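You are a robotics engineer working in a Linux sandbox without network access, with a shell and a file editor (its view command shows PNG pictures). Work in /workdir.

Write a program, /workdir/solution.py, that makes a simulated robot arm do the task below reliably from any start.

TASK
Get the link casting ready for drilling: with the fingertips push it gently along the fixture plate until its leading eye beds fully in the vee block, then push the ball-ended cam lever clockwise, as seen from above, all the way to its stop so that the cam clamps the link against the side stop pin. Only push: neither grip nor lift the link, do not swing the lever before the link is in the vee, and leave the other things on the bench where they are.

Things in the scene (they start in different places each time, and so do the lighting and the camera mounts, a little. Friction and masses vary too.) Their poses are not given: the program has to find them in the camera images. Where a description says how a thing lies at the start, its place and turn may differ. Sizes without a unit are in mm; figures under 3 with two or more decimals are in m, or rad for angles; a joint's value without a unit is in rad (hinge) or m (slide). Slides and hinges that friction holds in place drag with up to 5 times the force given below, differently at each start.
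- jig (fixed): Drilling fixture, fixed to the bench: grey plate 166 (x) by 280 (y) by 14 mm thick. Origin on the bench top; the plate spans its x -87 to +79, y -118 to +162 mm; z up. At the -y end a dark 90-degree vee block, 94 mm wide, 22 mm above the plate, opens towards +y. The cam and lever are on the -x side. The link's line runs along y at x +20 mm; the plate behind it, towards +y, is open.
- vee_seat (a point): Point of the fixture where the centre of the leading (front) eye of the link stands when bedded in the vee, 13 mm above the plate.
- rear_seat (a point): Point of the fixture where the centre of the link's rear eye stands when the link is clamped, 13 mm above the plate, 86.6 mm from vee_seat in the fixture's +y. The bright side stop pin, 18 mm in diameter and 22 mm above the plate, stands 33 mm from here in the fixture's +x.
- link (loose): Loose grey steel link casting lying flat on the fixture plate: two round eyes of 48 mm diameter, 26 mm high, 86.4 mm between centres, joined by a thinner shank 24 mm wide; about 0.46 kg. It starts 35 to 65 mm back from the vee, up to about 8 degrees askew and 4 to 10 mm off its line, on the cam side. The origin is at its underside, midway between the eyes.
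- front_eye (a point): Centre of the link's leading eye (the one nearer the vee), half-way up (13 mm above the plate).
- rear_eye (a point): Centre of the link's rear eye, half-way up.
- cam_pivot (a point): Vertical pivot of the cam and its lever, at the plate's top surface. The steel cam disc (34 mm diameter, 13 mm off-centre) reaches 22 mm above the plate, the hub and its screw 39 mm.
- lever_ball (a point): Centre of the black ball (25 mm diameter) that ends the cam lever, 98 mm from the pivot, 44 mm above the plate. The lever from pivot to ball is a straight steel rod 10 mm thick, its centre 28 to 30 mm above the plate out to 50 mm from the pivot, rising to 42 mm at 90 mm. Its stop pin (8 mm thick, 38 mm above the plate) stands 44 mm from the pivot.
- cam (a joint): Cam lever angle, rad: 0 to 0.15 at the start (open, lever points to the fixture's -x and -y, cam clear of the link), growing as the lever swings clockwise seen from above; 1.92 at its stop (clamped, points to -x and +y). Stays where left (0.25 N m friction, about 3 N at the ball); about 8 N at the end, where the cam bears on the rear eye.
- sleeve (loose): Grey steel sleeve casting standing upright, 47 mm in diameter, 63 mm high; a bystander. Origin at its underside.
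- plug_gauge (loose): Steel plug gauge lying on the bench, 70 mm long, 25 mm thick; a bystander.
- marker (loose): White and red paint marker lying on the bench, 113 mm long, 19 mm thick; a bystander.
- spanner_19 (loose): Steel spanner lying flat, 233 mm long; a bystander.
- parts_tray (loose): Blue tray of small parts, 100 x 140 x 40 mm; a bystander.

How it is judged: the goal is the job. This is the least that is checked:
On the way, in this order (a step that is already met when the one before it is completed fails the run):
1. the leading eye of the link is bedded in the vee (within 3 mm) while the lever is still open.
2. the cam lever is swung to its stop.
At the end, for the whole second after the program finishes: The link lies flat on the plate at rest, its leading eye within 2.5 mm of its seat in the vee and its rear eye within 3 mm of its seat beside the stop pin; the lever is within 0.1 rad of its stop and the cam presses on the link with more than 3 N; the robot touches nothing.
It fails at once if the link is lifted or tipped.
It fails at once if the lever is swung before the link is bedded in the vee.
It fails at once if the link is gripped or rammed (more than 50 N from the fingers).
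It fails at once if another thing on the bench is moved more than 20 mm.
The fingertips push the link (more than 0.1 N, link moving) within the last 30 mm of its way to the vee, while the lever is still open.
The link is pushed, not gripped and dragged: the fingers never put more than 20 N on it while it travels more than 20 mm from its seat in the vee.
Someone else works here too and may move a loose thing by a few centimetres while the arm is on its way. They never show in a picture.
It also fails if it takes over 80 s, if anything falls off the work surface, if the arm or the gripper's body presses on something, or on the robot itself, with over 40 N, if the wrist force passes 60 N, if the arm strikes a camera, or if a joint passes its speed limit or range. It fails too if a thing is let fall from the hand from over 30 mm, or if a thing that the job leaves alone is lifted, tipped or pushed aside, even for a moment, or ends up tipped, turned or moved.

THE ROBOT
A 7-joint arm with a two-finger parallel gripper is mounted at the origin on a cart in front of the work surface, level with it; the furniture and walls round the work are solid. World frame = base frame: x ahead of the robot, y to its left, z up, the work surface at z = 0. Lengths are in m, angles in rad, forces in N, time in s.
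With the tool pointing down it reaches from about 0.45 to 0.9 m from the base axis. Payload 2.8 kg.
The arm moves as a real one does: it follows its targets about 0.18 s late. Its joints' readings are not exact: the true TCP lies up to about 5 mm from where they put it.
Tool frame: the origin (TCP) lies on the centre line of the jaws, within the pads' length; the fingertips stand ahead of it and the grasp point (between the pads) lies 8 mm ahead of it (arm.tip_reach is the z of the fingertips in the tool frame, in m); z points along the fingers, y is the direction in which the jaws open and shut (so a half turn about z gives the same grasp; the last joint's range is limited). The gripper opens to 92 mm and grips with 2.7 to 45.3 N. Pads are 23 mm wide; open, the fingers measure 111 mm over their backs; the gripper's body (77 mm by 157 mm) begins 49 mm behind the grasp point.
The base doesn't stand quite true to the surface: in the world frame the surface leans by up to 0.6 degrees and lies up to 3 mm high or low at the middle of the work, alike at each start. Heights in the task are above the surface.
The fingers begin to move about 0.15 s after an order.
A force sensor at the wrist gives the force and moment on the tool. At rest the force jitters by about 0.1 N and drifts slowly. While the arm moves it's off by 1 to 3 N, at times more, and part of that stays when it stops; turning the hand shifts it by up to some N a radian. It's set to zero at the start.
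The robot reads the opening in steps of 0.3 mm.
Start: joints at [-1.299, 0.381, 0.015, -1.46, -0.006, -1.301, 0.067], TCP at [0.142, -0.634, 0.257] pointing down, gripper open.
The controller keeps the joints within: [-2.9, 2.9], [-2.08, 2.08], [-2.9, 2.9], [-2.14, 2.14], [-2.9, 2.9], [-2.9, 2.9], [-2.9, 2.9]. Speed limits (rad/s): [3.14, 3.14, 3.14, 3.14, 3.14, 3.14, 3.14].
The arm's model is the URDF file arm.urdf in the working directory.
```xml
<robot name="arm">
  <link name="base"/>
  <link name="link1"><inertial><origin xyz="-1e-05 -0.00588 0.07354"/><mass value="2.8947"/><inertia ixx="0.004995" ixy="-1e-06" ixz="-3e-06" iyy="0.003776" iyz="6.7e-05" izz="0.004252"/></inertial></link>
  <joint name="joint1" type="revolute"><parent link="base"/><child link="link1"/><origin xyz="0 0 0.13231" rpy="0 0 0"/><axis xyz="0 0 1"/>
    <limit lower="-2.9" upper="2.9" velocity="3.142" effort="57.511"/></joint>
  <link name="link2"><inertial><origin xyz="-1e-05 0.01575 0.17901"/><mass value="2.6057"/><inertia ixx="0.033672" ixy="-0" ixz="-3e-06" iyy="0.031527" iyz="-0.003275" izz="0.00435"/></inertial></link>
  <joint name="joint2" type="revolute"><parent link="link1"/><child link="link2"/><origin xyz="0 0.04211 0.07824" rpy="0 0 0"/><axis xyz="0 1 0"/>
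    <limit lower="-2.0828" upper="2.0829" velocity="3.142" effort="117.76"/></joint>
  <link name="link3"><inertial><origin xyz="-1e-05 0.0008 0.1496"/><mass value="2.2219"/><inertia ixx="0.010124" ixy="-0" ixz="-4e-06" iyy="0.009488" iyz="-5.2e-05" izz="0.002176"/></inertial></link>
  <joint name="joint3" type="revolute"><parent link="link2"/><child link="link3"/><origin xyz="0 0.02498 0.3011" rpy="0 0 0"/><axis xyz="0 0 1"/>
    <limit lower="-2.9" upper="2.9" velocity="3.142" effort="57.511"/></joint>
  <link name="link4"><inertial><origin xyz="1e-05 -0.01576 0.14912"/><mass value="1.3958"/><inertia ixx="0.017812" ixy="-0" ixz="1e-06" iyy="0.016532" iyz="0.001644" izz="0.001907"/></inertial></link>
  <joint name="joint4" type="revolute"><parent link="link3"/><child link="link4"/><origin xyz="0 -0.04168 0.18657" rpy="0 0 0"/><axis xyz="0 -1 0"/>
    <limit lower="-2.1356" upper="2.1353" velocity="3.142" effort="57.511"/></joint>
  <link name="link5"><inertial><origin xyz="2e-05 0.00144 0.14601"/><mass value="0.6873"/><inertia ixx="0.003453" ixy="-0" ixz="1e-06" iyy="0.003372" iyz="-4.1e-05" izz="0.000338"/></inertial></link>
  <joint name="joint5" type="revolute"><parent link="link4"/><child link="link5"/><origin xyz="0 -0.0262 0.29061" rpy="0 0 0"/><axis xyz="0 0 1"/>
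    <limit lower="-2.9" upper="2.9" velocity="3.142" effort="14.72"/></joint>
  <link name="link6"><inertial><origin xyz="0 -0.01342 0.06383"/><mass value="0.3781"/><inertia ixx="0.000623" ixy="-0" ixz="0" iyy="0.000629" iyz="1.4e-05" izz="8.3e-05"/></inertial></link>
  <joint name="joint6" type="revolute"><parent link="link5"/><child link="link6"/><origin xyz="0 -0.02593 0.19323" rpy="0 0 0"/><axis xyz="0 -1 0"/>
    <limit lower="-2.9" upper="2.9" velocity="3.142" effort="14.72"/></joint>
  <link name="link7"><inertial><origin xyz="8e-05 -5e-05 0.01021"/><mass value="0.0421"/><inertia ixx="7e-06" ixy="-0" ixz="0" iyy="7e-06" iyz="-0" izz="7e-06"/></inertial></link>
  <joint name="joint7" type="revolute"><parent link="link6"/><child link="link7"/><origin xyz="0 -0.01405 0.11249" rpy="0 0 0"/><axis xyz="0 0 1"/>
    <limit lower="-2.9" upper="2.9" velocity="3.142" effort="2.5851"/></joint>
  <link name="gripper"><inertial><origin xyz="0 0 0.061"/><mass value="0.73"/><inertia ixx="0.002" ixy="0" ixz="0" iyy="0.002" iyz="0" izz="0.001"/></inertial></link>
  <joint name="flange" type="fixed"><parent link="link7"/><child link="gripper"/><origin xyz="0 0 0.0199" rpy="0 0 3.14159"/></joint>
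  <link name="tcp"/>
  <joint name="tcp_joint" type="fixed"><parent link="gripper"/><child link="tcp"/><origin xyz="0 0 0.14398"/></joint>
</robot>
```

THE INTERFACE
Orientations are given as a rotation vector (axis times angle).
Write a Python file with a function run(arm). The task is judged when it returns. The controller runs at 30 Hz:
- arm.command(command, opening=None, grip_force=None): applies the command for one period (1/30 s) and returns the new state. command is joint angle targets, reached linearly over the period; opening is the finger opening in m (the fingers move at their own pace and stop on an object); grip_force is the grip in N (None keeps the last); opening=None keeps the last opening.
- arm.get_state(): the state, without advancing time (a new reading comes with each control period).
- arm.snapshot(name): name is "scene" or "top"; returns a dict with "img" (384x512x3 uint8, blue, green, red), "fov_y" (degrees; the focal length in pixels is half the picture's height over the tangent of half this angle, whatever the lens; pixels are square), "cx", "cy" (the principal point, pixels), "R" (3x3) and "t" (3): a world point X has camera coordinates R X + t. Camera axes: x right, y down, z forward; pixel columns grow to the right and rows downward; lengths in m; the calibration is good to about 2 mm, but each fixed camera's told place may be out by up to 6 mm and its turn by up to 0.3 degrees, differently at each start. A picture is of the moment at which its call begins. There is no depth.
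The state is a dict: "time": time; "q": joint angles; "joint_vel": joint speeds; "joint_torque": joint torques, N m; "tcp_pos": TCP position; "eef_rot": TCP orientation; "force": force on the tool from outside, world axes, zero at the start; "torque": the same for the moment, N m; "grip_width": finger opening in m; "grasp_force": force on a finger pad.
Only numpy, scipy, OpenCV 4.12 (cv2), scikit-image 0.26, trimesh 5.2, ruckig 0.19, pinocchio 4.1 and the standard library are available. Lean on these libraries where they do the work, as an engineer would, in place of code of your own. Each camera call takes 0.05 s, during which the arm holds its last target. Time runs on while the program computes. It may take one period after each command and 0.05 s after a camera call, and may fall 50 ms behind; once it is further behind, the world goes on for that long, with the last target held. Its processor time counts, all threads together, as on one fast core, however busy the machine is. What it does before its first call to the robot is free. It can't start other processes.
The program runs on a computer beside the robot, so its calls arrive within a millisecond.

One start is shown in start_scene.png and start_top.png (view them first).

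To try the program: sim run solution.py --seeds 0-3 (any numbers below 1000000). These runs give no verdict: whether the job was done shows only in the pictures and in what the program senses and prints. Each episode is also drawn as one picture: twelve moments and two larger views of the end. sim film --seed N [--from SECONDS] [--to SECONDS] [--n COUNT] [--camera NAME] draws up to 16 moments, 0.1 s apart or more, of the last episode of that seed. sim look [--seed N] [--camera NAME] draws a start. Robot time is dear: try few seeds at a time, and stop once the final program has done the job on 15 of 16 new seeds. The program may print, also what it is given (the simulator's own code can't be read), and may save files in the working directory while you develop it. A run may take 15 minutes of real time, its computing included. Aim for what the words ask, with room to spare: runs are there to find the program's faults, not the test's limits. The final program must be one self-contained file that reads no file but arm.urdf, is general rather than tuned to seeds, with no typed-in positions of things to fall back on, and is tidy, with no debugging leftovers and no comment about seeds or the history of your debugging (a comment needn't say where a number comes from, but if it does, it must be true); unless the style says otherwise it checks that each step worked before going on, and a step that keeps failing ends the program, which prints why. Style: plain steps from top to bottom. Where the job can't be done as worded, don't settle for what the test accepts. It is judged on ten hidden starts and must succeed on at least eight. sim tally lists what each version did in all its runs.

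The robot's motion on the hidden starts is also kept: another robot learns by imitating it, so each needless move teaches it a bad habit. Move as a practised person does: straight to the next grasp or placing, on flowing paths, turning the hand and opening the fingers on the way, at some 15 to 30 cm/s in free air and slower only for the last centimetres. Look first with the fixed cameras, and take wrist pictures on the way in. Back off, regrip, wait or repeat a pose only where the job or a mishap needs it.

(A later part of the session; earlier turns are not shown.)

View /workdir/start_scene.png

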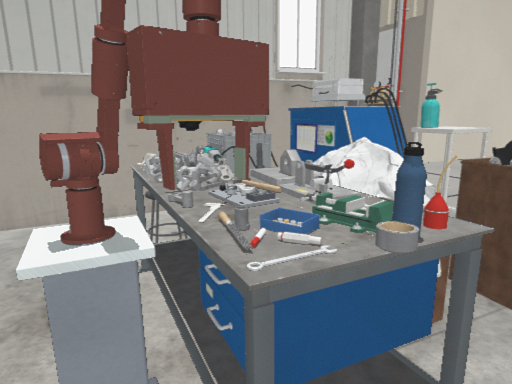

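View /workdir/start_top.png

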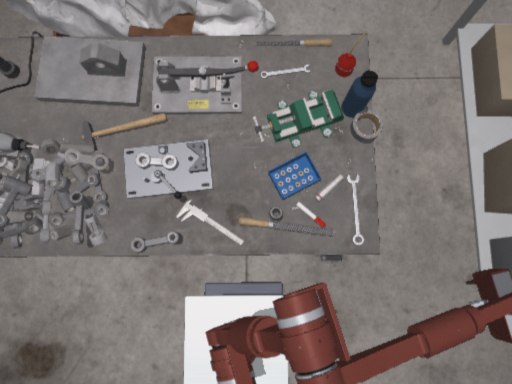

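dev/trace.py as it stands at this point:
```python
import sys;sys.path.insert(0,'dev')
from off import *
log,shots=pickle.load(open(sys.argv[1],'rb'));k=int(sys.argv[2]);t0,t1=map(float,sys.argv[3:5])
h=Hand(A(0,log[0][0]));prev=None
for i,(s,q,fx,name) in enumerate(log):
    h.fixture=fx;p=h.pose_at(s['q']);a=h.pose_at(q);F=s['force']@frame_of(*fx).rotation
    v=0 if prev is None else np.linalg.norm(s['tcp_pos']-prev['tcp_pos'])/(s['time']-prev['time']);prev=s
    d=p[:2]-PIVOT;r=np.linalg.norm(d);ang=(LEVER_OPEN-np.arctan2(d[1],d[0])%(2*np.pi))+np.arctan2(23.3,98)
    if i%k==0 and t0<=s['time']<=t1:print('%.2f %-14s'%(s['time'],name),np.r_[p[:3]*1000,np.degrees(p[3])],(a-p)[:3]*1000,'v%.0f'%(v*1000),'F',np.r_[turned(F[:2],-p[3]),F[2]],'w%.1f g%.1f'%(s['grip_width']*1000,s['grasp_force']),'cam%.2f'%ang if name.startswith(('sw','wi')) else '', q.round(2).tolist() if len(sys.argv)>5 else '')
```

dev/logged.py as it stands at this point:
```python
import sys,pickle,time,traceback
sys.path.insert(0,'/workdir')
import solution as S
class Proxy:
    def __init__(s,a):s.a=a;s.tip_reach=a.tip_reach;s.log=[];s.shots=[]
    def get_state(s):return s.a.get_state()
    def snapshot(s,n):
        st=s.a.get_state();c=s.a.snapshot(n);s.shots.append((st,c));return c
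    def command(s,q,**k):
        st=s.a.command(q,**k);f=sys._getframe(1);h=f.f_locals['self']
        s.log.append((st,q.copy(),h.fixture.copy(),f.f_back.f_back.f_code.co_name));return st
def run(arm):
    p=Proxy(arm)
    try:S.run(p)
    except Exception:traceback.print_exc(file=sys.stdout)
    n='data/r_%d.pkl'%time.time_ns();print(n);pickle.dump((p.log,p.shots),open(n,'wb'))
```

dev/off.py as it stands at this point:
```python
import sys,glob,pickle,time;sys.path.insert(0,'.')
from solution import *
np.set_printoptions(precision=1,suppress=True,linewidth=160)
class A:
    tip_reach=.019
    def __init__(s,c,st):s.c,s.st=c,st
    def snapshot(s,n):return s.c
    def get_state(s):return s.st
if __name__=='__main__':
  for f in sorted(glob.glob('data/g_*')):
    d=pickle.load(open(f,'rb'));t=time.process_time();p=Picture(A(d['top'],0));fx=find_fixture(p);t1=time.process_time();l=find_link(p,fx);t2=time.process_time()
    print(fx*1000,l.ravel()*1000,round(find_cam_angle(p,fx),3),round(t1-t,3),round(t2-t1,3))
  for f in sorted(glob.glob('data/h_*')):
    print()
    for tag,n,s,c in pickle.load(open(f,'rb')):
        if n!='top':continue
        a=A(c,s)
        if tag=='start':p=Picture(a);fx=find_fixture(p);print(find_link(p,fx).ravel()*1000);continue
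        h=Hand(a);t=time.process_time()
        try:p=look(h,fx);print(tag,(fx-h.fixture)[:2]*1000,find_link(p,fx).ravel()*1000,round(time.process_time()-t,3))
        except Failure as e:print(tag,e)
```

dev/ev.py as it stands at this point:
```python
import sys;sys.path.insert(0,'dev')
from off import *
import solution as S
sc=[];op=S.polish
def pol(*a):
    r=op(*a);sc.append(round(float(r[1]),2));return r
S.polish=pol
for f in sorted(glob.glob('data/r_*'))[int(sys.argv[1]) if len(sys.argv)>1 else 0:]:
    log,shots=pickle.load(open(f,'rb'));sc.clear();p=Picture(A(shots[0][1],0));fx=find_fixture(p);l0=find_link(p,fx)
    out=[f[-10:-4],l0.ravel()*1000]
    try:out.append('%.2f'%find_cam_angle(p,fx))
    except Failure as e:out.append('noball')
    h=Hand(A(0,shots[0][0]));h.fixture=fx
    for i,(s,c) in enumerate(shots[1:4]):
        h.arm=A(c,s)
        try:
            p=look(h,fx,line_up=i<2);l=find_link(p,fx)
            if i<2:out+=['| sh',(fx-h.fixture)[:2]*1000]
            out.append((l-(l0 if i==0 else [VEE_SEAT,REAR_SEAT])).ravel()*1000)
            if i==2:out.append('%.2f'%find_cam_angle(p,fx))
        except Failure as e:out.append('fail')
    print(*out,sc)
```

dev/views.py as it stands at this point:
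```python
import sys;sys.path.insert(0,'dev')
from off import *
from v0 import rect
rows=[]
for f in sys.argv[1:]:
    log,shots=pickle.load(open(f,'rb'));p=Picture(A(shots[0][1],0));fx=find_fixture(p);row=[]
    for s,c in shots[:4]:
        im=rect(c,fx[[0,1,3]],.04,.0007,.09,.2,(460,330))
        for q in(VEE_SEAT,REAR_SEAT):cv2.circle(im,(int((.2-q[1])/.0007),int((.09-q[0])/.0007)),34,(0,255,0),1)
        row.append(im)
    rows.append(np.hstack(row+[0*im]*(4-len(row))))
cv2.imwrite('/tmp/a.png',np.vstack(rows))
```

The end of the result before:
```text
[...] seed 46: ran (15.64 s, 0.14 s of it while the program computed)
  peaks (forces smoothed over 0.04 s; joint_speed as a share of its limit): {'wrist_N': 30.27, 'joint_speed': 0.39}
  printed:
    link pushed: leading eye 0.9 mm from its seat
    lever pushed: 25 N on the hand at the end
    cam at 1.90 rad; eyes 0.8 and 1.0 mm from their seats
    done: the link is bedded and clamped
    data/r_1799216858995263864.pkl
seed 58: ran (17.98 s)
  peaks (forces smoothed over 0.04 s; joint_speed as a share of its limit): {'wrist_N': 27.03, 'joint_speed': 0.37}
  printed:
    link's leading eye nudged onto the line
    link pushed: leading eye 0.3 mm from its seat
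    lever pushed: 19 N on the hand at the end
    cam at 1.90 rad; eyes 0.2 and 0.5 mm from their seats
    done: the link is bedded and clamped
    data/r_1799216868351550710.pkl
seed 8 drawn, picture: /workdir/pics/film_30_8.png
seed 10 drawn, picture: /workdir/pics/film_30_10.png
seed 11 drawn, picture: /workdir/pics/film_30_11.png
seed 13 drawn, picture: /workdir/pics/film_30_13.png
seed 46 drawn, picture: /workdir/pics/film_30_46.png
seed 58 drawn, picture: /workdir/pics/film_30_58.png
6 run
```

```bash
cd /workdir; sed -i 's/shots\[:4\]/shots[:5]/; s/(4-len(row))/(5-len(row))/; s/(460,330)/(400,290)/; s/\.0007/.0008/g; s/,34,/,30,/' dev/views.py; python3 dev/views.py data/r_1799216850452229940.pkl data/r_1799216839643000062.pkl data/r_1799216868351550710.pkl data/r_1799216858995263864.pkl data/r_1799216838349489796.pkl;python3 dev/trace.py data/r_1799216868351550710.pkl 3 3.3 9.5; python3 dev/trace.py data/r_1799216831754189415.pkl 3 8.3 13.5
```

View /tmp/a.png

```text
3.38 travel         [-51.4 -53.1  91.1  13.3] [ -2.7  26.  -24.8] v250 F [ 0.3  3.9 -0.4] w0.6 g0.0  
3.48 travel         [-52.5 -35.9  78.2  15.8] [ -2.2  14.1 -22.1] v196 F [-1.1  5.6 -1.5] w0.6 g0.0  
3.58 travel         [-53.9 -26.1  66.   17.3] [ -0.9   5.6 -16.3] v139 F [-0.2  5.1  0.5] w0.6 g0.0  
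3.73 nudge_link     [-55.2 -24.6  53.2  18. ] [ 0.   1.  -8.4] v64 F [-0.5  6.2  0.6] w0.6 g0.0  
3.83 nudge_link     [-55.4 -24.   48.3  18.1] [ 0.3  0.8 -8.5] v47 F [-0.4  5.4 -0.4] w0.6 g0.0  
3.93 nudge_link     [-55.5 -23.7  43.5  18.1] [ 0.4  1.  -8.6] v49 F [-0.7  4.6  0.4] w0.6 g0.0  
4.03 nudge_link     [-55.6 -23.3  38.5  18.1] [ 0.5  1.1 -8.5] v50 F [-0.2  5.5  0.2] w0.6 g0.0  
4.13 nudge_link     [-55.6 -22.9  33.6  18.1] [ 0.6  1.1 -8.4] v50 F [-0.2  5.6  0.1] w0.6 g0.0  
4.23 nudge_link     [-55.4 -22.3  28.6  18.1] [ 0.5  0.9 -8.4] v50 F [-1.2  5.1  0.6] w0.6 g0.0  
4.33 nudge_link     [-55.2 -21.7  23.7  18.1] [ 0.5  0.8 -8.3] v50 F [-0.4  5.   0.5] w0.6 g0.0  
4.43 nudge_link     [-55.  -21.1  18.8  18.1] [ 1.2  1.  -8.1] v49 F [-0.4  5.6  0.1] w0.6 g0.0  
4.53 nudge_link     [-54.5 -20.5  14.1  18.1] [ 5.   1.8 -4.1] v47 F [-0.6  5.1 -0.2] w0.6 g0.0  
4.63 nudge_link     [-54.  -20.3  10.2  18.1] [ 8.6  2.9 -0.2] v31 F [-1.1  4.6 -0.5] w0.6 g0.0  
4.73 nudge_link     [-49.8 -18.4   9.4  18.1] [9.1 2.6 0.6] v55 F [-0.8  5.   0.6] w0.6 g0.0  
4.83 nudge_link     [-45.2 -16.6   9.4  17.9] [9.3 2.4 0.6] v53 F [-1.6  4.4  0.3] w0.6 g0.3  
4.93 nudge_link     [-40.2 -14.7   9.5  18. ] [9.1 2.1 0.5] v53 F [-1.8  5.6 -0.2] w0.6 g0.3  
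5.03 nudge_link     [-35.1 -13.1   9.7  18.1] [8.9 2.1 0.3] v53 F [-1.9  5.4 -0.5] w0.6 g0.3  
5.13 nudge_link     [-30.1 -11.7   9.8  18.1] [8.6 2.2 0.2] v52 F [-1.4  5.2  0.1] w0.6 g0.3  
5.23 nudge_link     [-25.1 -10.3   9.9  18.1] [8.3 2.3 0.1] v52 F [-1.7  4.3 -0.3] w0.6 g0.3  
5.33 nudge_link     [-20.2  -9.   10.   18.1] [6.1 1.9 0. ] v49 F [-1.2  5.2 -0.4] w0.6 g0.2  
5.43 nudge_link     [-16.3  -8.1  10.   18. ] [2.4 1.1 0. ] v32 F [-1.4  5.1 -0.8] w0.6 g0.2  
5.53 nudge_link     [-14.5  -8.1  10.   18. ] [-0.9  0.6  0. ] v12 F [-1.   5.2 -0.4] w0.6 g0.2  
5.63 nudge_link     [-14.2  -8.3  10.   18. ] [-5.4 -0.6 -0. ] v1 F [-0.6  5.6 -0.2] w0.6 g0.1  
5.73 hop            [-14.7  -8.    9.9  18. ] [-4.9 -0.9  5.8] v9 F [-0.7  5.  -0.2] w0.6 g0.0  
5.83 hop            [-17.1  -8.2  12.5  18.1] [-2.5 -0.6 12.8] v49 F [-0.3  5.7 -0.1] w0.6 g0.0  
5.93 hop            [-19.7  -9.4  19.   18.1] [ 0.4  2.1 21.4] v78 F [-0.5  4.6 -0.9] w0.6 g0.0  
6.03 hop            [-21.   -9.3  29.8  18. ] [ 3.5  9.8 26.3] v130 F [-1.8  4.8 -1.3] w0.6 g0.0  
6.13 hop            [-18.4  -5.9  44.8  17.2] [ 4.4 21.5 20.1] v162 F [-0.6  5.7  0.4] w0.6 g0.0  
6.23 hop            [-14.7   3.3  57.3  15.9] [ 4.8 29.5 11.3] v168 F [-1.1  5.   2.1] w1.4 g0.0  
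6.33 hop            [-11.6  20.3  66.1  14.4] [ 5.7 30.1  3.7] v200 F [ 0.1  5.4 -0.5] w19.1 g0.0  
6.43 hop            [-8.3 38.1 70.4 12.7] [ 6.4 29.9 -0.7] v172 F [-1.1  6.9  1. ] w25.3 g0.0  
6.53 hop            [-4.4 55.2 71.9 10.7] [ 6.6 30.3 -3.2] v180 F [-0.6  5.   1.8] w25.9 g0.0  
6.63 hop            [-0.5 72.8 71.9  8.6] [ 6.8 30.1 -5.2] v178 F [0.2 4.6 0.5] w25.9 g0.0  
6.73 hop            [ 3.5 90.3 70.6  6.6] [ 6.8 29.8 -7.1] v181 F [ 0.6  4.2 -0.5] w26.1 g0.0  
6.83 hop            [  7.4 107.8  68.3   4.6] [ 6.3 27.2 -9.3] v179 F [-1.8  3.8 -0.1] w26.1 g0.0  
6.93 hop            [ 11.2 124.1  64.8   2.7] [  4.5  19.8 -10.8] v166 F [-1.5  5.5  2.2] w26.1 g0.0  
7.03 hop            [ 14.8 137.1  60.2   1.4] [  1.7   9.7 -10.9] v117 F [-1.7  5.8  1.2] w26.1 g0.0  
7.18 push_link      [ 15.5 145.1  52.7   0.3] [ 2.3  2.  -7. ] v53 F [-1.6  6.  -0.8] w26.1 g0.0  
7.28 push_link      [ 16.8 146.3  49.   -0.3] [ 5.   0.8 -8.7] v41 F [-1.3  5.   0.4] w26.1 g0.0  
7.38 push_link      [ 18.5 147.1  44.5  -1.4] [  7.9   0.  -10.9] v56 F [-2.4  5.8  0.7] w26.1 g0.0  
7.48 push_link      [ 22.5 147.3  38.4  -3.1] [  8.2  -0.5 -11.7] v79 F [-1.7  6.6  0.3] w26.1 g0.0  
7.58 push_link      [ 27.  147.   31.5  -4.9] [  7.2  -1.5 -12.1] v83 F [-1.6  5.5  0.6] w26.1 g0.0  
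7.68 push_link      [ 31.5 146.2  24.4  -6.7] [  4.6  -4.8 -11.5] v85 F [-1.8  5.3  0.9] w26.1 g0.0  
7.78 push_link      [ 35.4 144.3  17.8  -8. ] [ 0.2 -9.9 -7.5] v69 F [-1.6  5.2  1.6] w26.1 g0.0  
7.88 push_link      [ 37.4 139.7  14.3  -8.8] [ -2.6 -10.1  -4.3] v66 F [-1.8  4.7  1.3] w26.1 g0.0  
7.98 push_link      [ 36.5 133.7  10.5  -9.1] [-2.3 -8.  -0.5] v72 F [-1.5  4.4 -0.2] w26.1 g0.0  
8.08 push_link      [ 34.9 128.5   8.5  -9.2] [-2.  -6.4  1.5] v52 F [-2.2  4.5 -0.1] w26.1 g0.0  
8.18 push_link      [ 33.7 124.3   8.7  -9.2] [-2.9 -5.7  1.3] v40 F [-1.4  5.2  0. ] w26.1 g0.0  
8.28 push_link      [ 32.6 121.7   9.2  -8.8] [-3.6 -6.6  0.8] v28 F [-1.2  6.1 -0.9] w26.1 g0.4  
8.38 push_link      [ 30.4 118.2   9.5  -8.7] [-3.1 -6.7  0.5] v42 F [-1.8  5.3 -0.9] w26.1 g0.3  
8.48 push_link      [ 28.6 114.5   9.8  -8.4] [-2.8 -6.7  0.2] v41 F [-1.2  6.  -1.2] w26.1 g0.3  
8.58 push_link      [ 26.9 110.8   9.9  -7.9] [-2.5 -6.7  0.1] v41 F [-1.4  4.8 -0.2] w26.1 g0.3  
8.68 push_link      [ 25.3 107.   10.   -7.4] [-2.3 -6.7  0. ] v40 F [-2.1  5.2 -0.4] w26.1 g0.3  
8.78 push_link      [ 24.  103.2  10.   -6.9] [-2.1 -6.7  0. ] v41 F [-2.   5.8 -0.7] w26.1 g0.3  
8.88 push_link      [22.7 99.3 10.  -6.2] [-2.  -6.7 -0. ] v40 F [-1.1  5.7 -0.9] w26.1 g0.3  
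8.98 push_link      [21.5 95.5 10.  -5.3] [-1.8 -6.7 -0. ] v40 F [-1.4  5.4 -0.4] w26.1 g0.3  
9.08 push_link      [20.5 91.6 10.1 -4.3] [-1.7 -6.8 -0.1] v40 F [-1.7  5.1  0.3] w26.1 g0.3  
9.18 push_link      [19.4 87.8 10.1 -3.4] [-1.6 -6.8 -0.1] v39 F [-1.2  6.  -0.5] w26.1 g0.3  
9.28 push_link      [18.5 84.  10.1 -2.4] [-1.5 -6.9 -0.1] v40 F [-1.3  5.4 -0.1] w26.1 g0.3  
9.38 push_link      [17.6 80.1 10.  -1.3] [-1.3 -6.9 -0. ] v40 F [-1.6  5.7 -0. ] w26.1 g0.3  
9.48 push_link      [16.8 76.2 10.  -0.2] [-1.2 -6.8 -0. ] v40 F [-1.2  5.8 -0.8] w26.1 g0.3  
8.35 push_lever     [-27.3   5.2  69.3  19.1] [-18.1 -26.7  -1.3] v186 F [ 1.  -0.9  0.9] w8.1 g0.0  
8.45 push_lever     [-37.9 -10.3  69.8  22.8] [-17.  -25.9  -5.7] v187 F [ 1.3 -1.1 -0.6] w7.9 g0.0  
8.55 push_lever     [-47.2 -25.3  67.8  26.4] [-16.9 -23.8 -12.1] v178 F [ 1.3 -1.1 -0.6] w7.9 g0.0  
8.65 push_lever     [-56.5 -38.9  62.3  29.8] [-15.3 -14.1 -20. ] v169 F [ 0.3 -0.7  1.6] w7.9 g0.0  
8.75 push_lever     [-64.1 -49.6  53.6  32. ] [-13.2   2.5 -19.1] v154 F [ 0.3 -1.8 -1.3] w7.9 g0.0  
8.85 push_lever     [-71.2 -51.7  44.   33.1] [ -9.7   9.8 -10.9] v116 F [ 0.5 -0.4 -1.3] w7.9 g0.0  
8.95 push_lever     [-75.1 -45.2  37.8  34. ] [-9.6  6.7 -4.8] v87 F [ 2.2 -1.4 -1.9] w7.9 g0.0  
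9.05 push_lever     [-80.1 -40.4  35.2  33.3] [-10.7   6.6  -2.2] v62 F [ 1.4 -0.7 -0.6] w7.9 g0.0  
9.15 push_lever     [-85.  -36.8  34.3  30.9] [-13.1   9.6  -1.3] v52 F [ 3.7 -1.5 -0.4] w7.9 g2.2  
9.25 push_lever     [-89.  -37.7  34.6  26.8] [-15.8  17.9  -1.6] v54 F [  2.9 -11.8  -1.4] w7.9 g5.1  
9.35 push_lever     [-95.3 -33.   34.6  22. ] [-15.5  21.1  -1.6] v83 F [  2.3 -12.   -1.3] w7.9 g4.8  
9.45 push_lever     [-101.9  -26.9   34.7   17.1] [-14.1  23.5  -1.7] v91 F [  1.1 -12.5   0.3] w7.9 g5.2  
9.55 push_lever     [-108.7  -19.3   34.9   12.1] [-11.8  24.9  -1.8] v102 F [  1.6 -10.2   1.5] w7.9 g4.9  
9.65 push_lever     [-114.5  -11.2   35.     7. ] [-9.4 26.1 -1.8] v100 F [  0.2 -10.2   5. ] w7.9 g5.5  
9.75 push_lever     [-119.5   -2.6   35.1    1.9] [-7.  27.2 -1.7] v99 F [ -0.5 -12.5   9.3] w8.1 g6.1  
9.85 push_lever     [-123.6    6.5   35.3   -3.2] [-4.5 27.9 -1.4] v102 F [ -3.3 -12.6  14.5] w8.1 g6.9  
9.95 push_lever     [-126.8   16.2   35.4   -8.2] [-2.  28.2 -1. ] v102 F [ -3.1 -12.4  15.8] w8.1 g7.1  
10.05 push_lever     [-129.    26.    35.7  -13.3] [ 0.5 28.3 -0.6] v102 F [ -3.9 -12.7  15. ] w8.1 g7.2  
10.15 push_lever     [-130.2   36.1   35.9  -18.3] [ 3.  28.1 -0.1] v102 F [ -3.4 -12.8  17. ] w8.1 g7.3  
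10.25 push_lever     [-130.3   46.4   36.   -23.3] [ 5.3 27.6  0.4] v102 F [ -3.8 -14.3  15.5] w8.1 g7.1  
10.35 push_lever     [-129.5   56.7   36.1  -28.3] [ 7.6 26.8  1. ] v101 F [ -1.9 -11.5  12.8] w8.1 g6.9  
10.45 push_lever     [-127.6   66.7   36.1  -33.3] [ 9.9 25.8  1.5] v101 F [ -0.5 -12.2  10.4] w8.1 g6.5  
10.55 push_lever     [-124.7   76.8   36.   -38.4] [11.9 24.4  2.1] v99 F [ -0.2 -11.    9.7] w8.1 g6.0  
10.65 push_lever     [-121.    86.2   35.8  -43.4] [13.9 23.1  2.6] v98 F [ -1.7 -11.4   7.2] w8.1 g5.8  
10.75 push_lever     [-117.3   94.    35.7  -48.5] [16.8 22.8  3. ] v74 F [  1.2 -12.4   7.4] w8.1 g5.2  
10.85 push_lever     [-112.7  101.8   35.7  -53.5] [17.8 20.4  3.3] v96 F [ -0.1 -11.4   3.2] w8.1 g5.3  
10.95 push_lever     [-107.1  109.4   35.7  -57.8] [14.9 15.2  3.3] v88 F [ 0.4 -8.3  0.5] w7.9 g4.9  
11.05 push_lever     [-102.8  114.4   35.6  -60.8] [12.1 11.4  3.4] v52 F [ 1.5 -9.9  1.3] w7.9 g4.7  
11.15 push_lever     [-100.3  117.    35.6  -62.7] [11.2 10.   3.4] v31 F [ 2.4 -9.3  2.3] w7.9 g4.6  
11.25 push_lever     [-98.5 118.8  35.5 -64. ] [10.9  9.4  3.5] v24 F [ 2.1 -9.4  1.6] w7.9 g4.6  
11.35 push_lever     [-96.9 120.4  35.5 -65.1] [11.   9.   3.5] v22 F [ 2.3 -9.6  2.2] w7.9 g4.6  
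11.45 push_lever     [-95.3 121.8  35.5 -66.1] [11.   8.7  3.5] v21 F [ 2.4 -9.3  1. ] w7.9 g4.5  
11.55 push_lever     [-94.  123.1  35.5 -67.1] [11.3  8.6  3.5] v17 F [  1.8 -10.1   2.2] w7.9 g4.8  
11.65 push_lever     [-92.8 124.1  35.4 -68.1] [11.9  8.6  3.6] v15 F [  2.7 -11.4   3.2] w7.9 g5.4  
11.75 push_lever     [-91.8 125.1  35.4 -69.1] [12.5  8.6  3.6] v14 F [  2.7 -13.2   4.8] w7.9 g6.1  
11.85 push_lever     [-90.8 126.   35.3 -70.1] [13.2  8.7  3.7] v14 F [  3.3 -14.9   6.3] w7.9 g6.9  
11.95 push_lever     [-89.8 126.9  35.2 -71.1] [14.   8.8  3.8] v13 F [  3.7 -15.9   8.1] w7.9 g7.6  
12.05 push_lever     [-88.9 127.8  35.2 -72.1] [14.8  8.8  3.8] v12 F [  3.8 -17.9   9.2] w7.9 g8.9  
12.15 push_lever     [-88.9 128.   35.1 -73.1] [16.6  9.5  3.9] v3 F [  4.6 -22.6  15. ] w7.9 g11.1  
12.25 withdraw       [-89.  128.2  35.  -74.1] [17.1  9.5  4. ] v3 F [  5.5 -27.8  19.3] w7.9 g13.3 cam1.92 
12.35 withdraw       [-89.  128.3  35.  -74.7] [14.6  8.3  3.7] v1 F [  5.9 -29.2  21.1] w7.9 g14.3 cam1.92 
12.45 withdraw       [-89.  128.4  34.9 -74.9] [7.1 4.8 3.1] v2 F [  6.2 -27.9  18.7] w7.9 g13.3 cam1.92 
12.55 withdraw       [-89.2 128.4  35.1 -74.9] [-4.7 -0.1  7.2] v5 F [  5.3 -15.9   8.4] w7.9 g7.3 cam1.92 
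12.65 withdraw       [-89.9 128.5  38.  -74.6] [-9.9 -0.1 23. ] v65 F [ 1.5  1.2 -1.3] w7.9 g0.0 cam1.92 
12.75 withdraw       [-93.7 128.8  50.6 -74.2] [-6.1  5.3 33.5] v165 F [ 1.7  1.3 -0.3] w7.9 g0.0 cam1.89 
12.85 withdraw       [-99.8 129.5  68.1 -73.8] [ 2.7 14.4 38.5] v195 F [ 2.6 -0.  -0.8] w7.9 g0.0 cam1.85 
12.95 withdraw       [-99.3 136.3  89.3 -73.8] [ 6.5 21.3 37.4] v231 F [2.  1.6 0.9] w7.9 g0.0 cam1.89 
13.05 withdraw       [-96.3 147.2 110.1 -73.9] [ 9.1 27.9 32.6] v240 F [ 0.8 -0.6  0.1] w7.9 g0.0 cam1.97 
13.15 withdraw       [-91.7 161.7 128.9 -74.2] [10.4 31.4 23.9] v247 F [ 1.  -0.9 -0.6] w7.9 g0.0 cam2.06 
13.25 withdraw       [-86.1 179.3 144.  -74.4] [ 9.7 28.4 13.6] v227 F [ 1.1  1.7 -0.1] w7.9 g0.0 cam2.16 
13.35 withdraw       [-80.8 197.2 152.8 -74.6] [ 7.5 20.   6.6] v190 F [0.3 1.1 0.2] w7.9 g0.0 cam2.24 
13.45 withdraw       [-77.1 209.4 157.3 -74.9] [ 5.2 12.   2.6] v118 F [1.6 0.8 0.5] w7.9 g0.0 cam2.28
```

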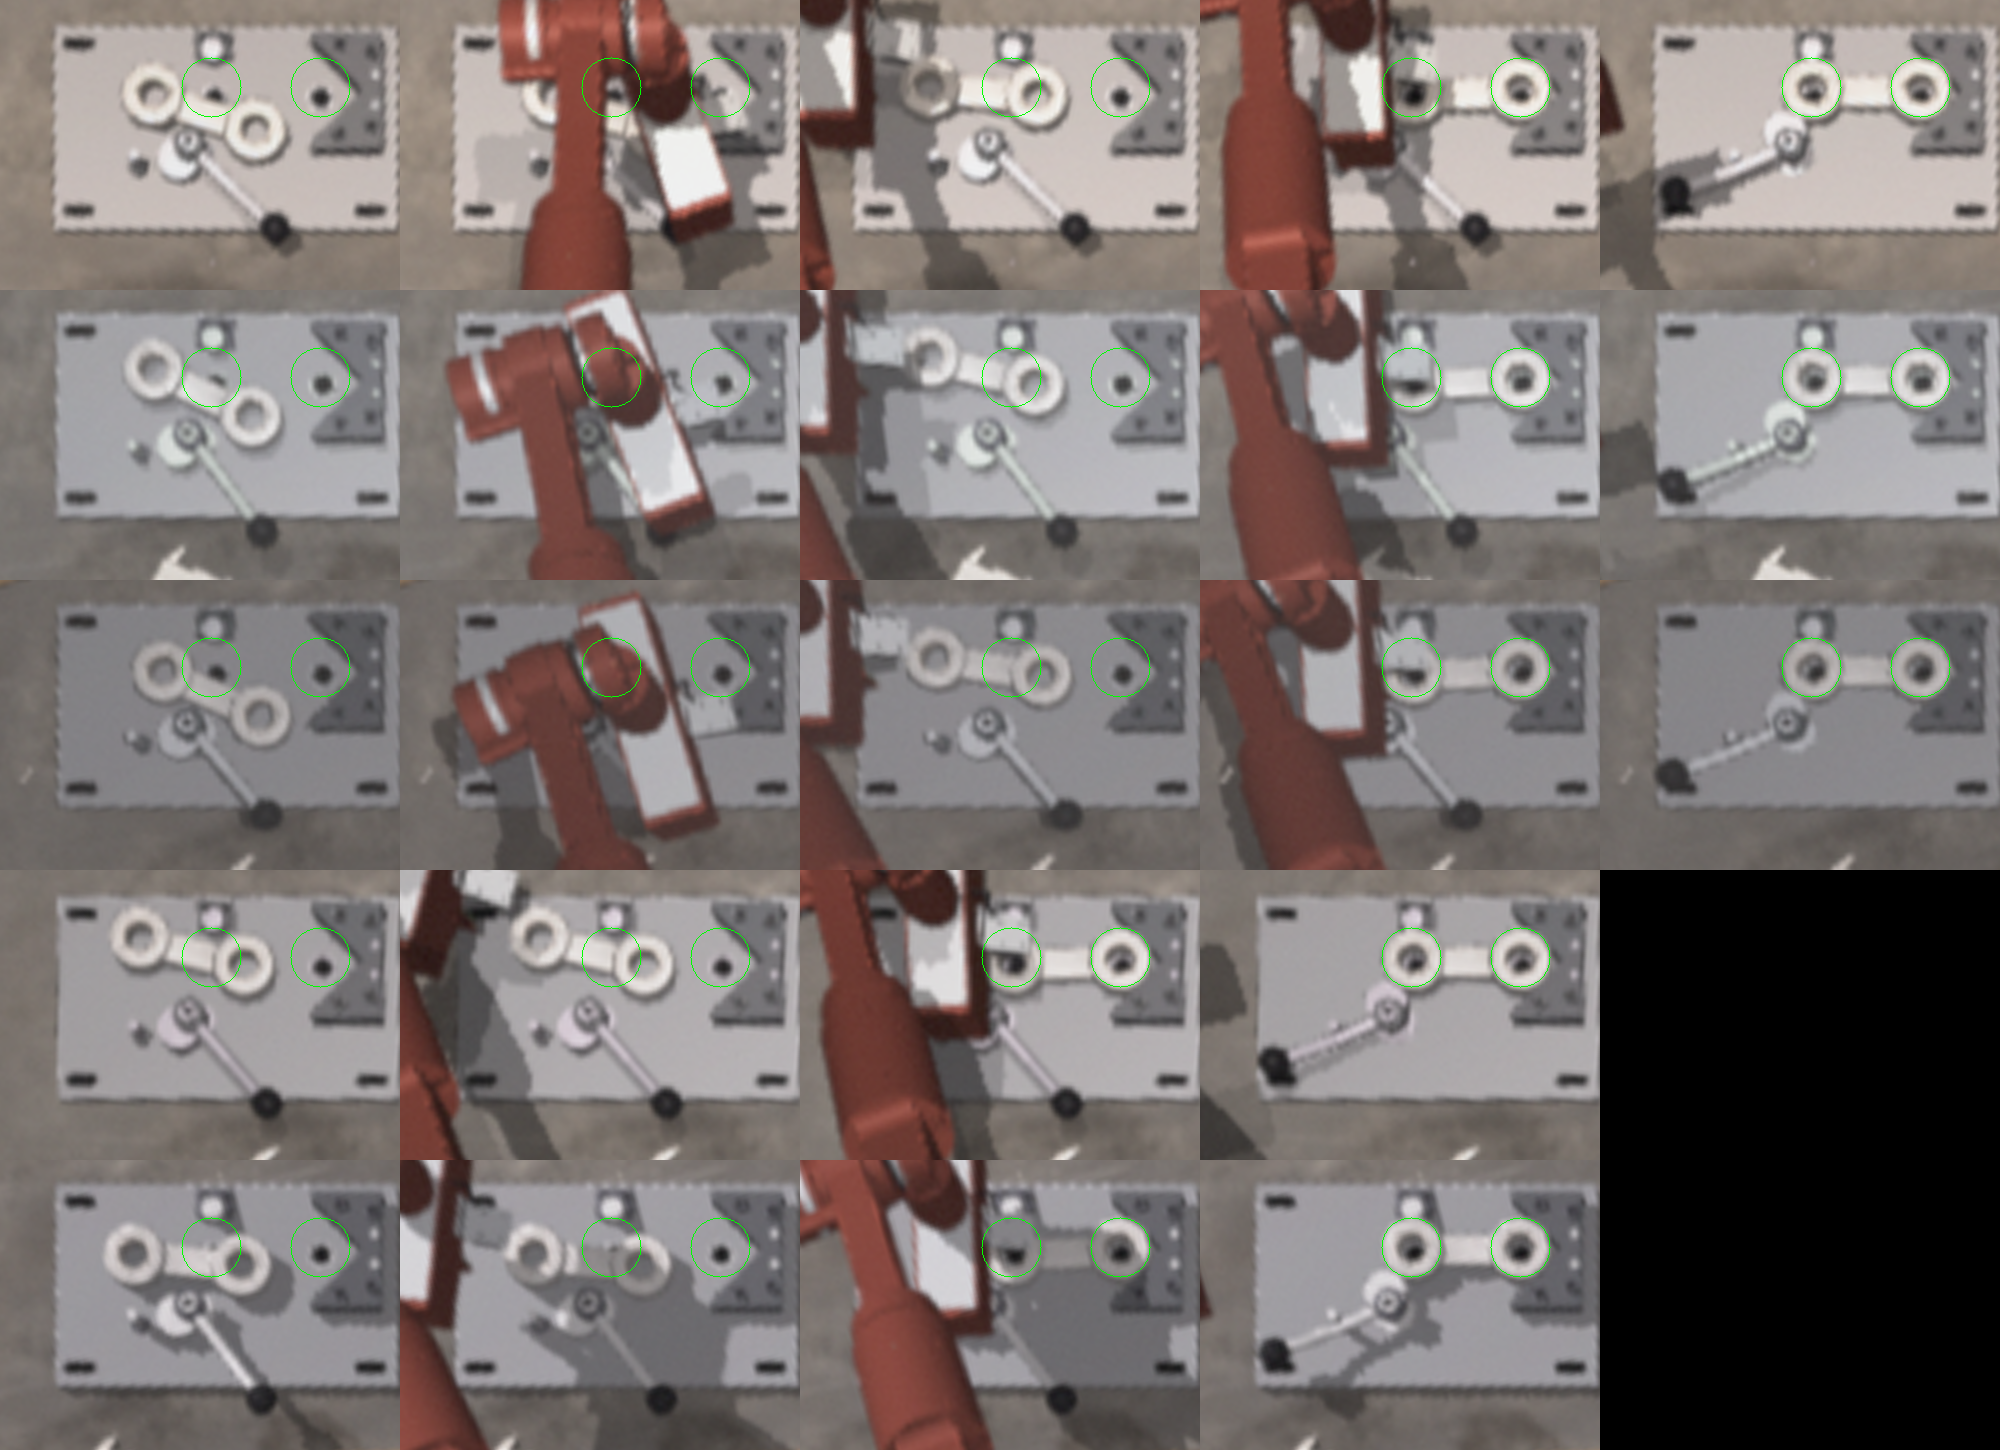

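```bash
cd /workdir; cat > dev/faults.py <<'E'
import sys;sys.path.insert(0,'/workdir/dev')
import logged,numpy as np
S=logged.S
def run(arm):
    fl,mv=S.find_link,S.misses_vee;n=[0,0]
    def find(p,f):
        l=fl(p,f);n[0]+=1
        print('  seen',np.round(l.ravel()*1000,1))
        if n[0]==1 and not mv(l):l=l+([.012,-.032] if l[0,0]<.007 else [.02,.028])
        return l
    def miss(l):
        n[1]+=1;return mv(l) and n[1]>2
    S.find_link,S.misses_vee=find,miss
    logged.run(arm)
E
sim run dev/faults.py --seeds 2,3,8
cat > dev/by.py <<'E'
import sys;sys.path.insert(0,'dev')
from off import *
ims=[]
for f in sys.argv[1:]:
    log,sh=pickle.load(open(f,'rb'));a,b=sh[0][1]['img'],sh[-1][1]['img']
    d=a.copy();d[...,1]=a[...,1];d[...,0]=a[...,1];d[...,2]=b[...,1];ims.append(d[20:280,60:400])
while len(ims)%5:ims.append(0*ims[0])
cv2.imwrite('/tmp/b.png',np.vstack([np.hstack(ims[i:i+5]) for i in range(0,len(ims),5)]))
E
python3 dev/by.py $(ls data/r_* | tail -n +3 | head -20); python3 dev/ev.py 15 | cut -c1-220
```

View /tmp/b.png

```text
seed 2: ran (15.67 s, 0.3 s of it while the program computed)
  peaks (forces smoothed over 0.04 s; joint_speed as a share of its limit): {'wrist_N': 26.98, 'joint_speed': 0.41}
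  printed:
      seen [ 8.2  2.4 18.2 88.2]
      seen [ 8.3  1.8 18.3 87.7]
      seen [ 20.  -55.9  56.9  22.2]
    link pushed: leading eye 0.1 mm from its seat
    lever pushed: 20 N on the hand at the end
      seen [ 19.7 -55.1  19.6  31.3]
    cam at 1.90 rad; eyes 1.0 and 0.8 mm from their seats
    done: the link is bedded and clamped
    data/r_1799216965654215107.pkl
seed 3: ran (15.84 s, 0.26 s of it while the program computed)
  peaks (forces smoothed over 0.04 s; joint_speed as a share of its limit): {'wrist_N': 30.25, 'joint_speed': 0.39}
  printed:
      seen [ 6.1 -7.6 14.  78.4]
      seen [ 6.1 -7.1 13.1 79. ]
      seen [ 6.  -7.6 14.1 78.4]
      seen [ 19.3 -57.1  16.6  29.2]
    link pushed: leading eye 1.3 mm from its seat
    lever pushed: 25 N on the hand at the end
      seen [ 19.5 -56.2  20.   30.2]
    cam at 1.90 rad; eyes 0.6 and 0.4 mm from their seats
    done: the link is bedded and clamped
    data/r_1799216961214896752.pkl
seed 8: ran (22.62 s, 0.07 s of it while the program computed)
  peaks (forces smoothed over 0.04 s; joint_speed as a share of its limit): {'wrist_N': 28.29, 'joint_speed': 0.38}
  printed:
      seen [-12.6  -3.6  15.6  78.1]
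      seen [-12.5  -3.5  15.8  78.1]
      seen [-17.7 -25.1  10.4  56.6]
    link pushed: leading eye 48.7 mm from its seat
      seen [-17.6 -25.3  10.8  56.2]
    link's leading eye nudged onto the line
      seen [ 14.7 -23.7   8.4  62.5]
      seen [ 19.5 -56.5  14.8  29.8]
    link pushed: leading eye 0.7 mm from its seat
    lever pushed: 22 N on the hand at the end
      seen [ 19.9 -56.1  20.1  30.3]
    cam at 1.91 rad; eyes 0.1 and 0.3 mm from their seats
    done: the link is bedded and clamped
    data/r_1799216984387967696.pkl
seed 2 drawn, picture: /workdir/pics/film_33_2.png
seed 3 drawn, picture: /workdir/pics/film_33_3.png
seed 8 drawn, picture: /workdir/pics/film_33_8.png
3 run
189415 [ 16.7 -16.6   9.   69.5] 0.07 | sh [-0.4  0.8] [-0.   0.3  0.5  0.3] | sh [-0.6  1.1] [-0.4 -0.1 -6.3 -0.5] [-0.4 -0.5  0.3 -0.7] 1.91 [0.11, 0.24, 0.26, 0.21, 0.23, 0.2, 0.31]
489796 [ 6.6  8.1 15.1 94.1] 0.14 | sh [-9.3 -1.9] [-0.2  0.2  0.2  0.1] | sh [-8.9 -1.8] [ 0.1  0.2 -5.6 -0.2] [0.  1.2 0.6 1. ] 1.90 [0.14, 0.33, 0.27, 0.19, 0.23, 0.17, 0.37]
000062 [-9.7 -0.2 27.5 77.8] 0.13 | sh [3.2 2.4] [ 25.9 -53.5 -57.2 -58.2] | sh [4.3 1.6] [-4.5 69.9 17.1 67. ] [ 0.3 -0.3 -3.  -0.6] 0.13 [0.15, 0.26, 0.18, 0.05, 0.23, 0.22, 0.2]
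229940 [-12.6  -3.6  15.6  78.1] 0.01 | sh [-1.7 -2.6] [28.3 80.6 20.  83. ] | sh [ 0.1 -3.5] [-4.7 67.   2.9 66.5] [-0.2  0.  -5.  -0.3] 0.02 [0.14, 0.31, 0.1, 0.06, 0.24, 0.23, 0.23]
263864 [15.3  5.5 37.1 89.1] 0.08 | sh [-0.8 -5.4] [-0.   0.1 -0.   0.1] | sh [-0.  -5.5] [-0.7 -0.5 -2.7 -0.8] [-0.6 -0.5 -0.7 -0.7] 1.90 [0.12, 0.32, 0.26, 0.29, 0.29, 0.25, 0.38]
550710 [-17.8  -8.3  17.9  70.4] 0.08 fail | sh [-1.3 -3.3] [-5.  63.2  8.8 61.9] [-0.3 -0.  -3.5 -0.3] 0.08 [0.09, 0.25, 0.22, 0.04, 0.25, 0.21, 0.2]
896752 [ 6.1 -7.6 14.  78.4] 0.11 | sh [-1.  -4.9] [-0.1  0.5 -0.9  0.6] | sh [-0.6 -4.9] [-14.   48.4  -5.9  47.8] [-0.7 -1.1 -3.4 -1.4] 0.11 [0.15, 0.27, 0.23, 0.21, 0.24, 0.25, 0.23]
215107 [ 8.2  2.4 18.2 88.2] 0.05 | sh [6.2 1.3] [ 0.1 -0.5  0.  -0.5] | sh [5.4 0.9] [-0.   0.1 36.9 -8.4] [-0.3  0.9 -0.4  0.7] 1.90 [0.14, 0.35, 0.25, 0.2, 0.22, 0.12, 0.38]
967696 [-12.6  -3.6  15.6  78.1] 0.01 | sh [ 0.4 -3.4] [0.  0.1 0.2 0. ] | sh [-0.2 -3.4] [-37.7  30.6  -9.   25.5] [-37.6  30.7  -9.2  25.6] 0.02 [0.14, 0.31, 0.26, 0.27, 0.24, 0.19, 0.3]
```

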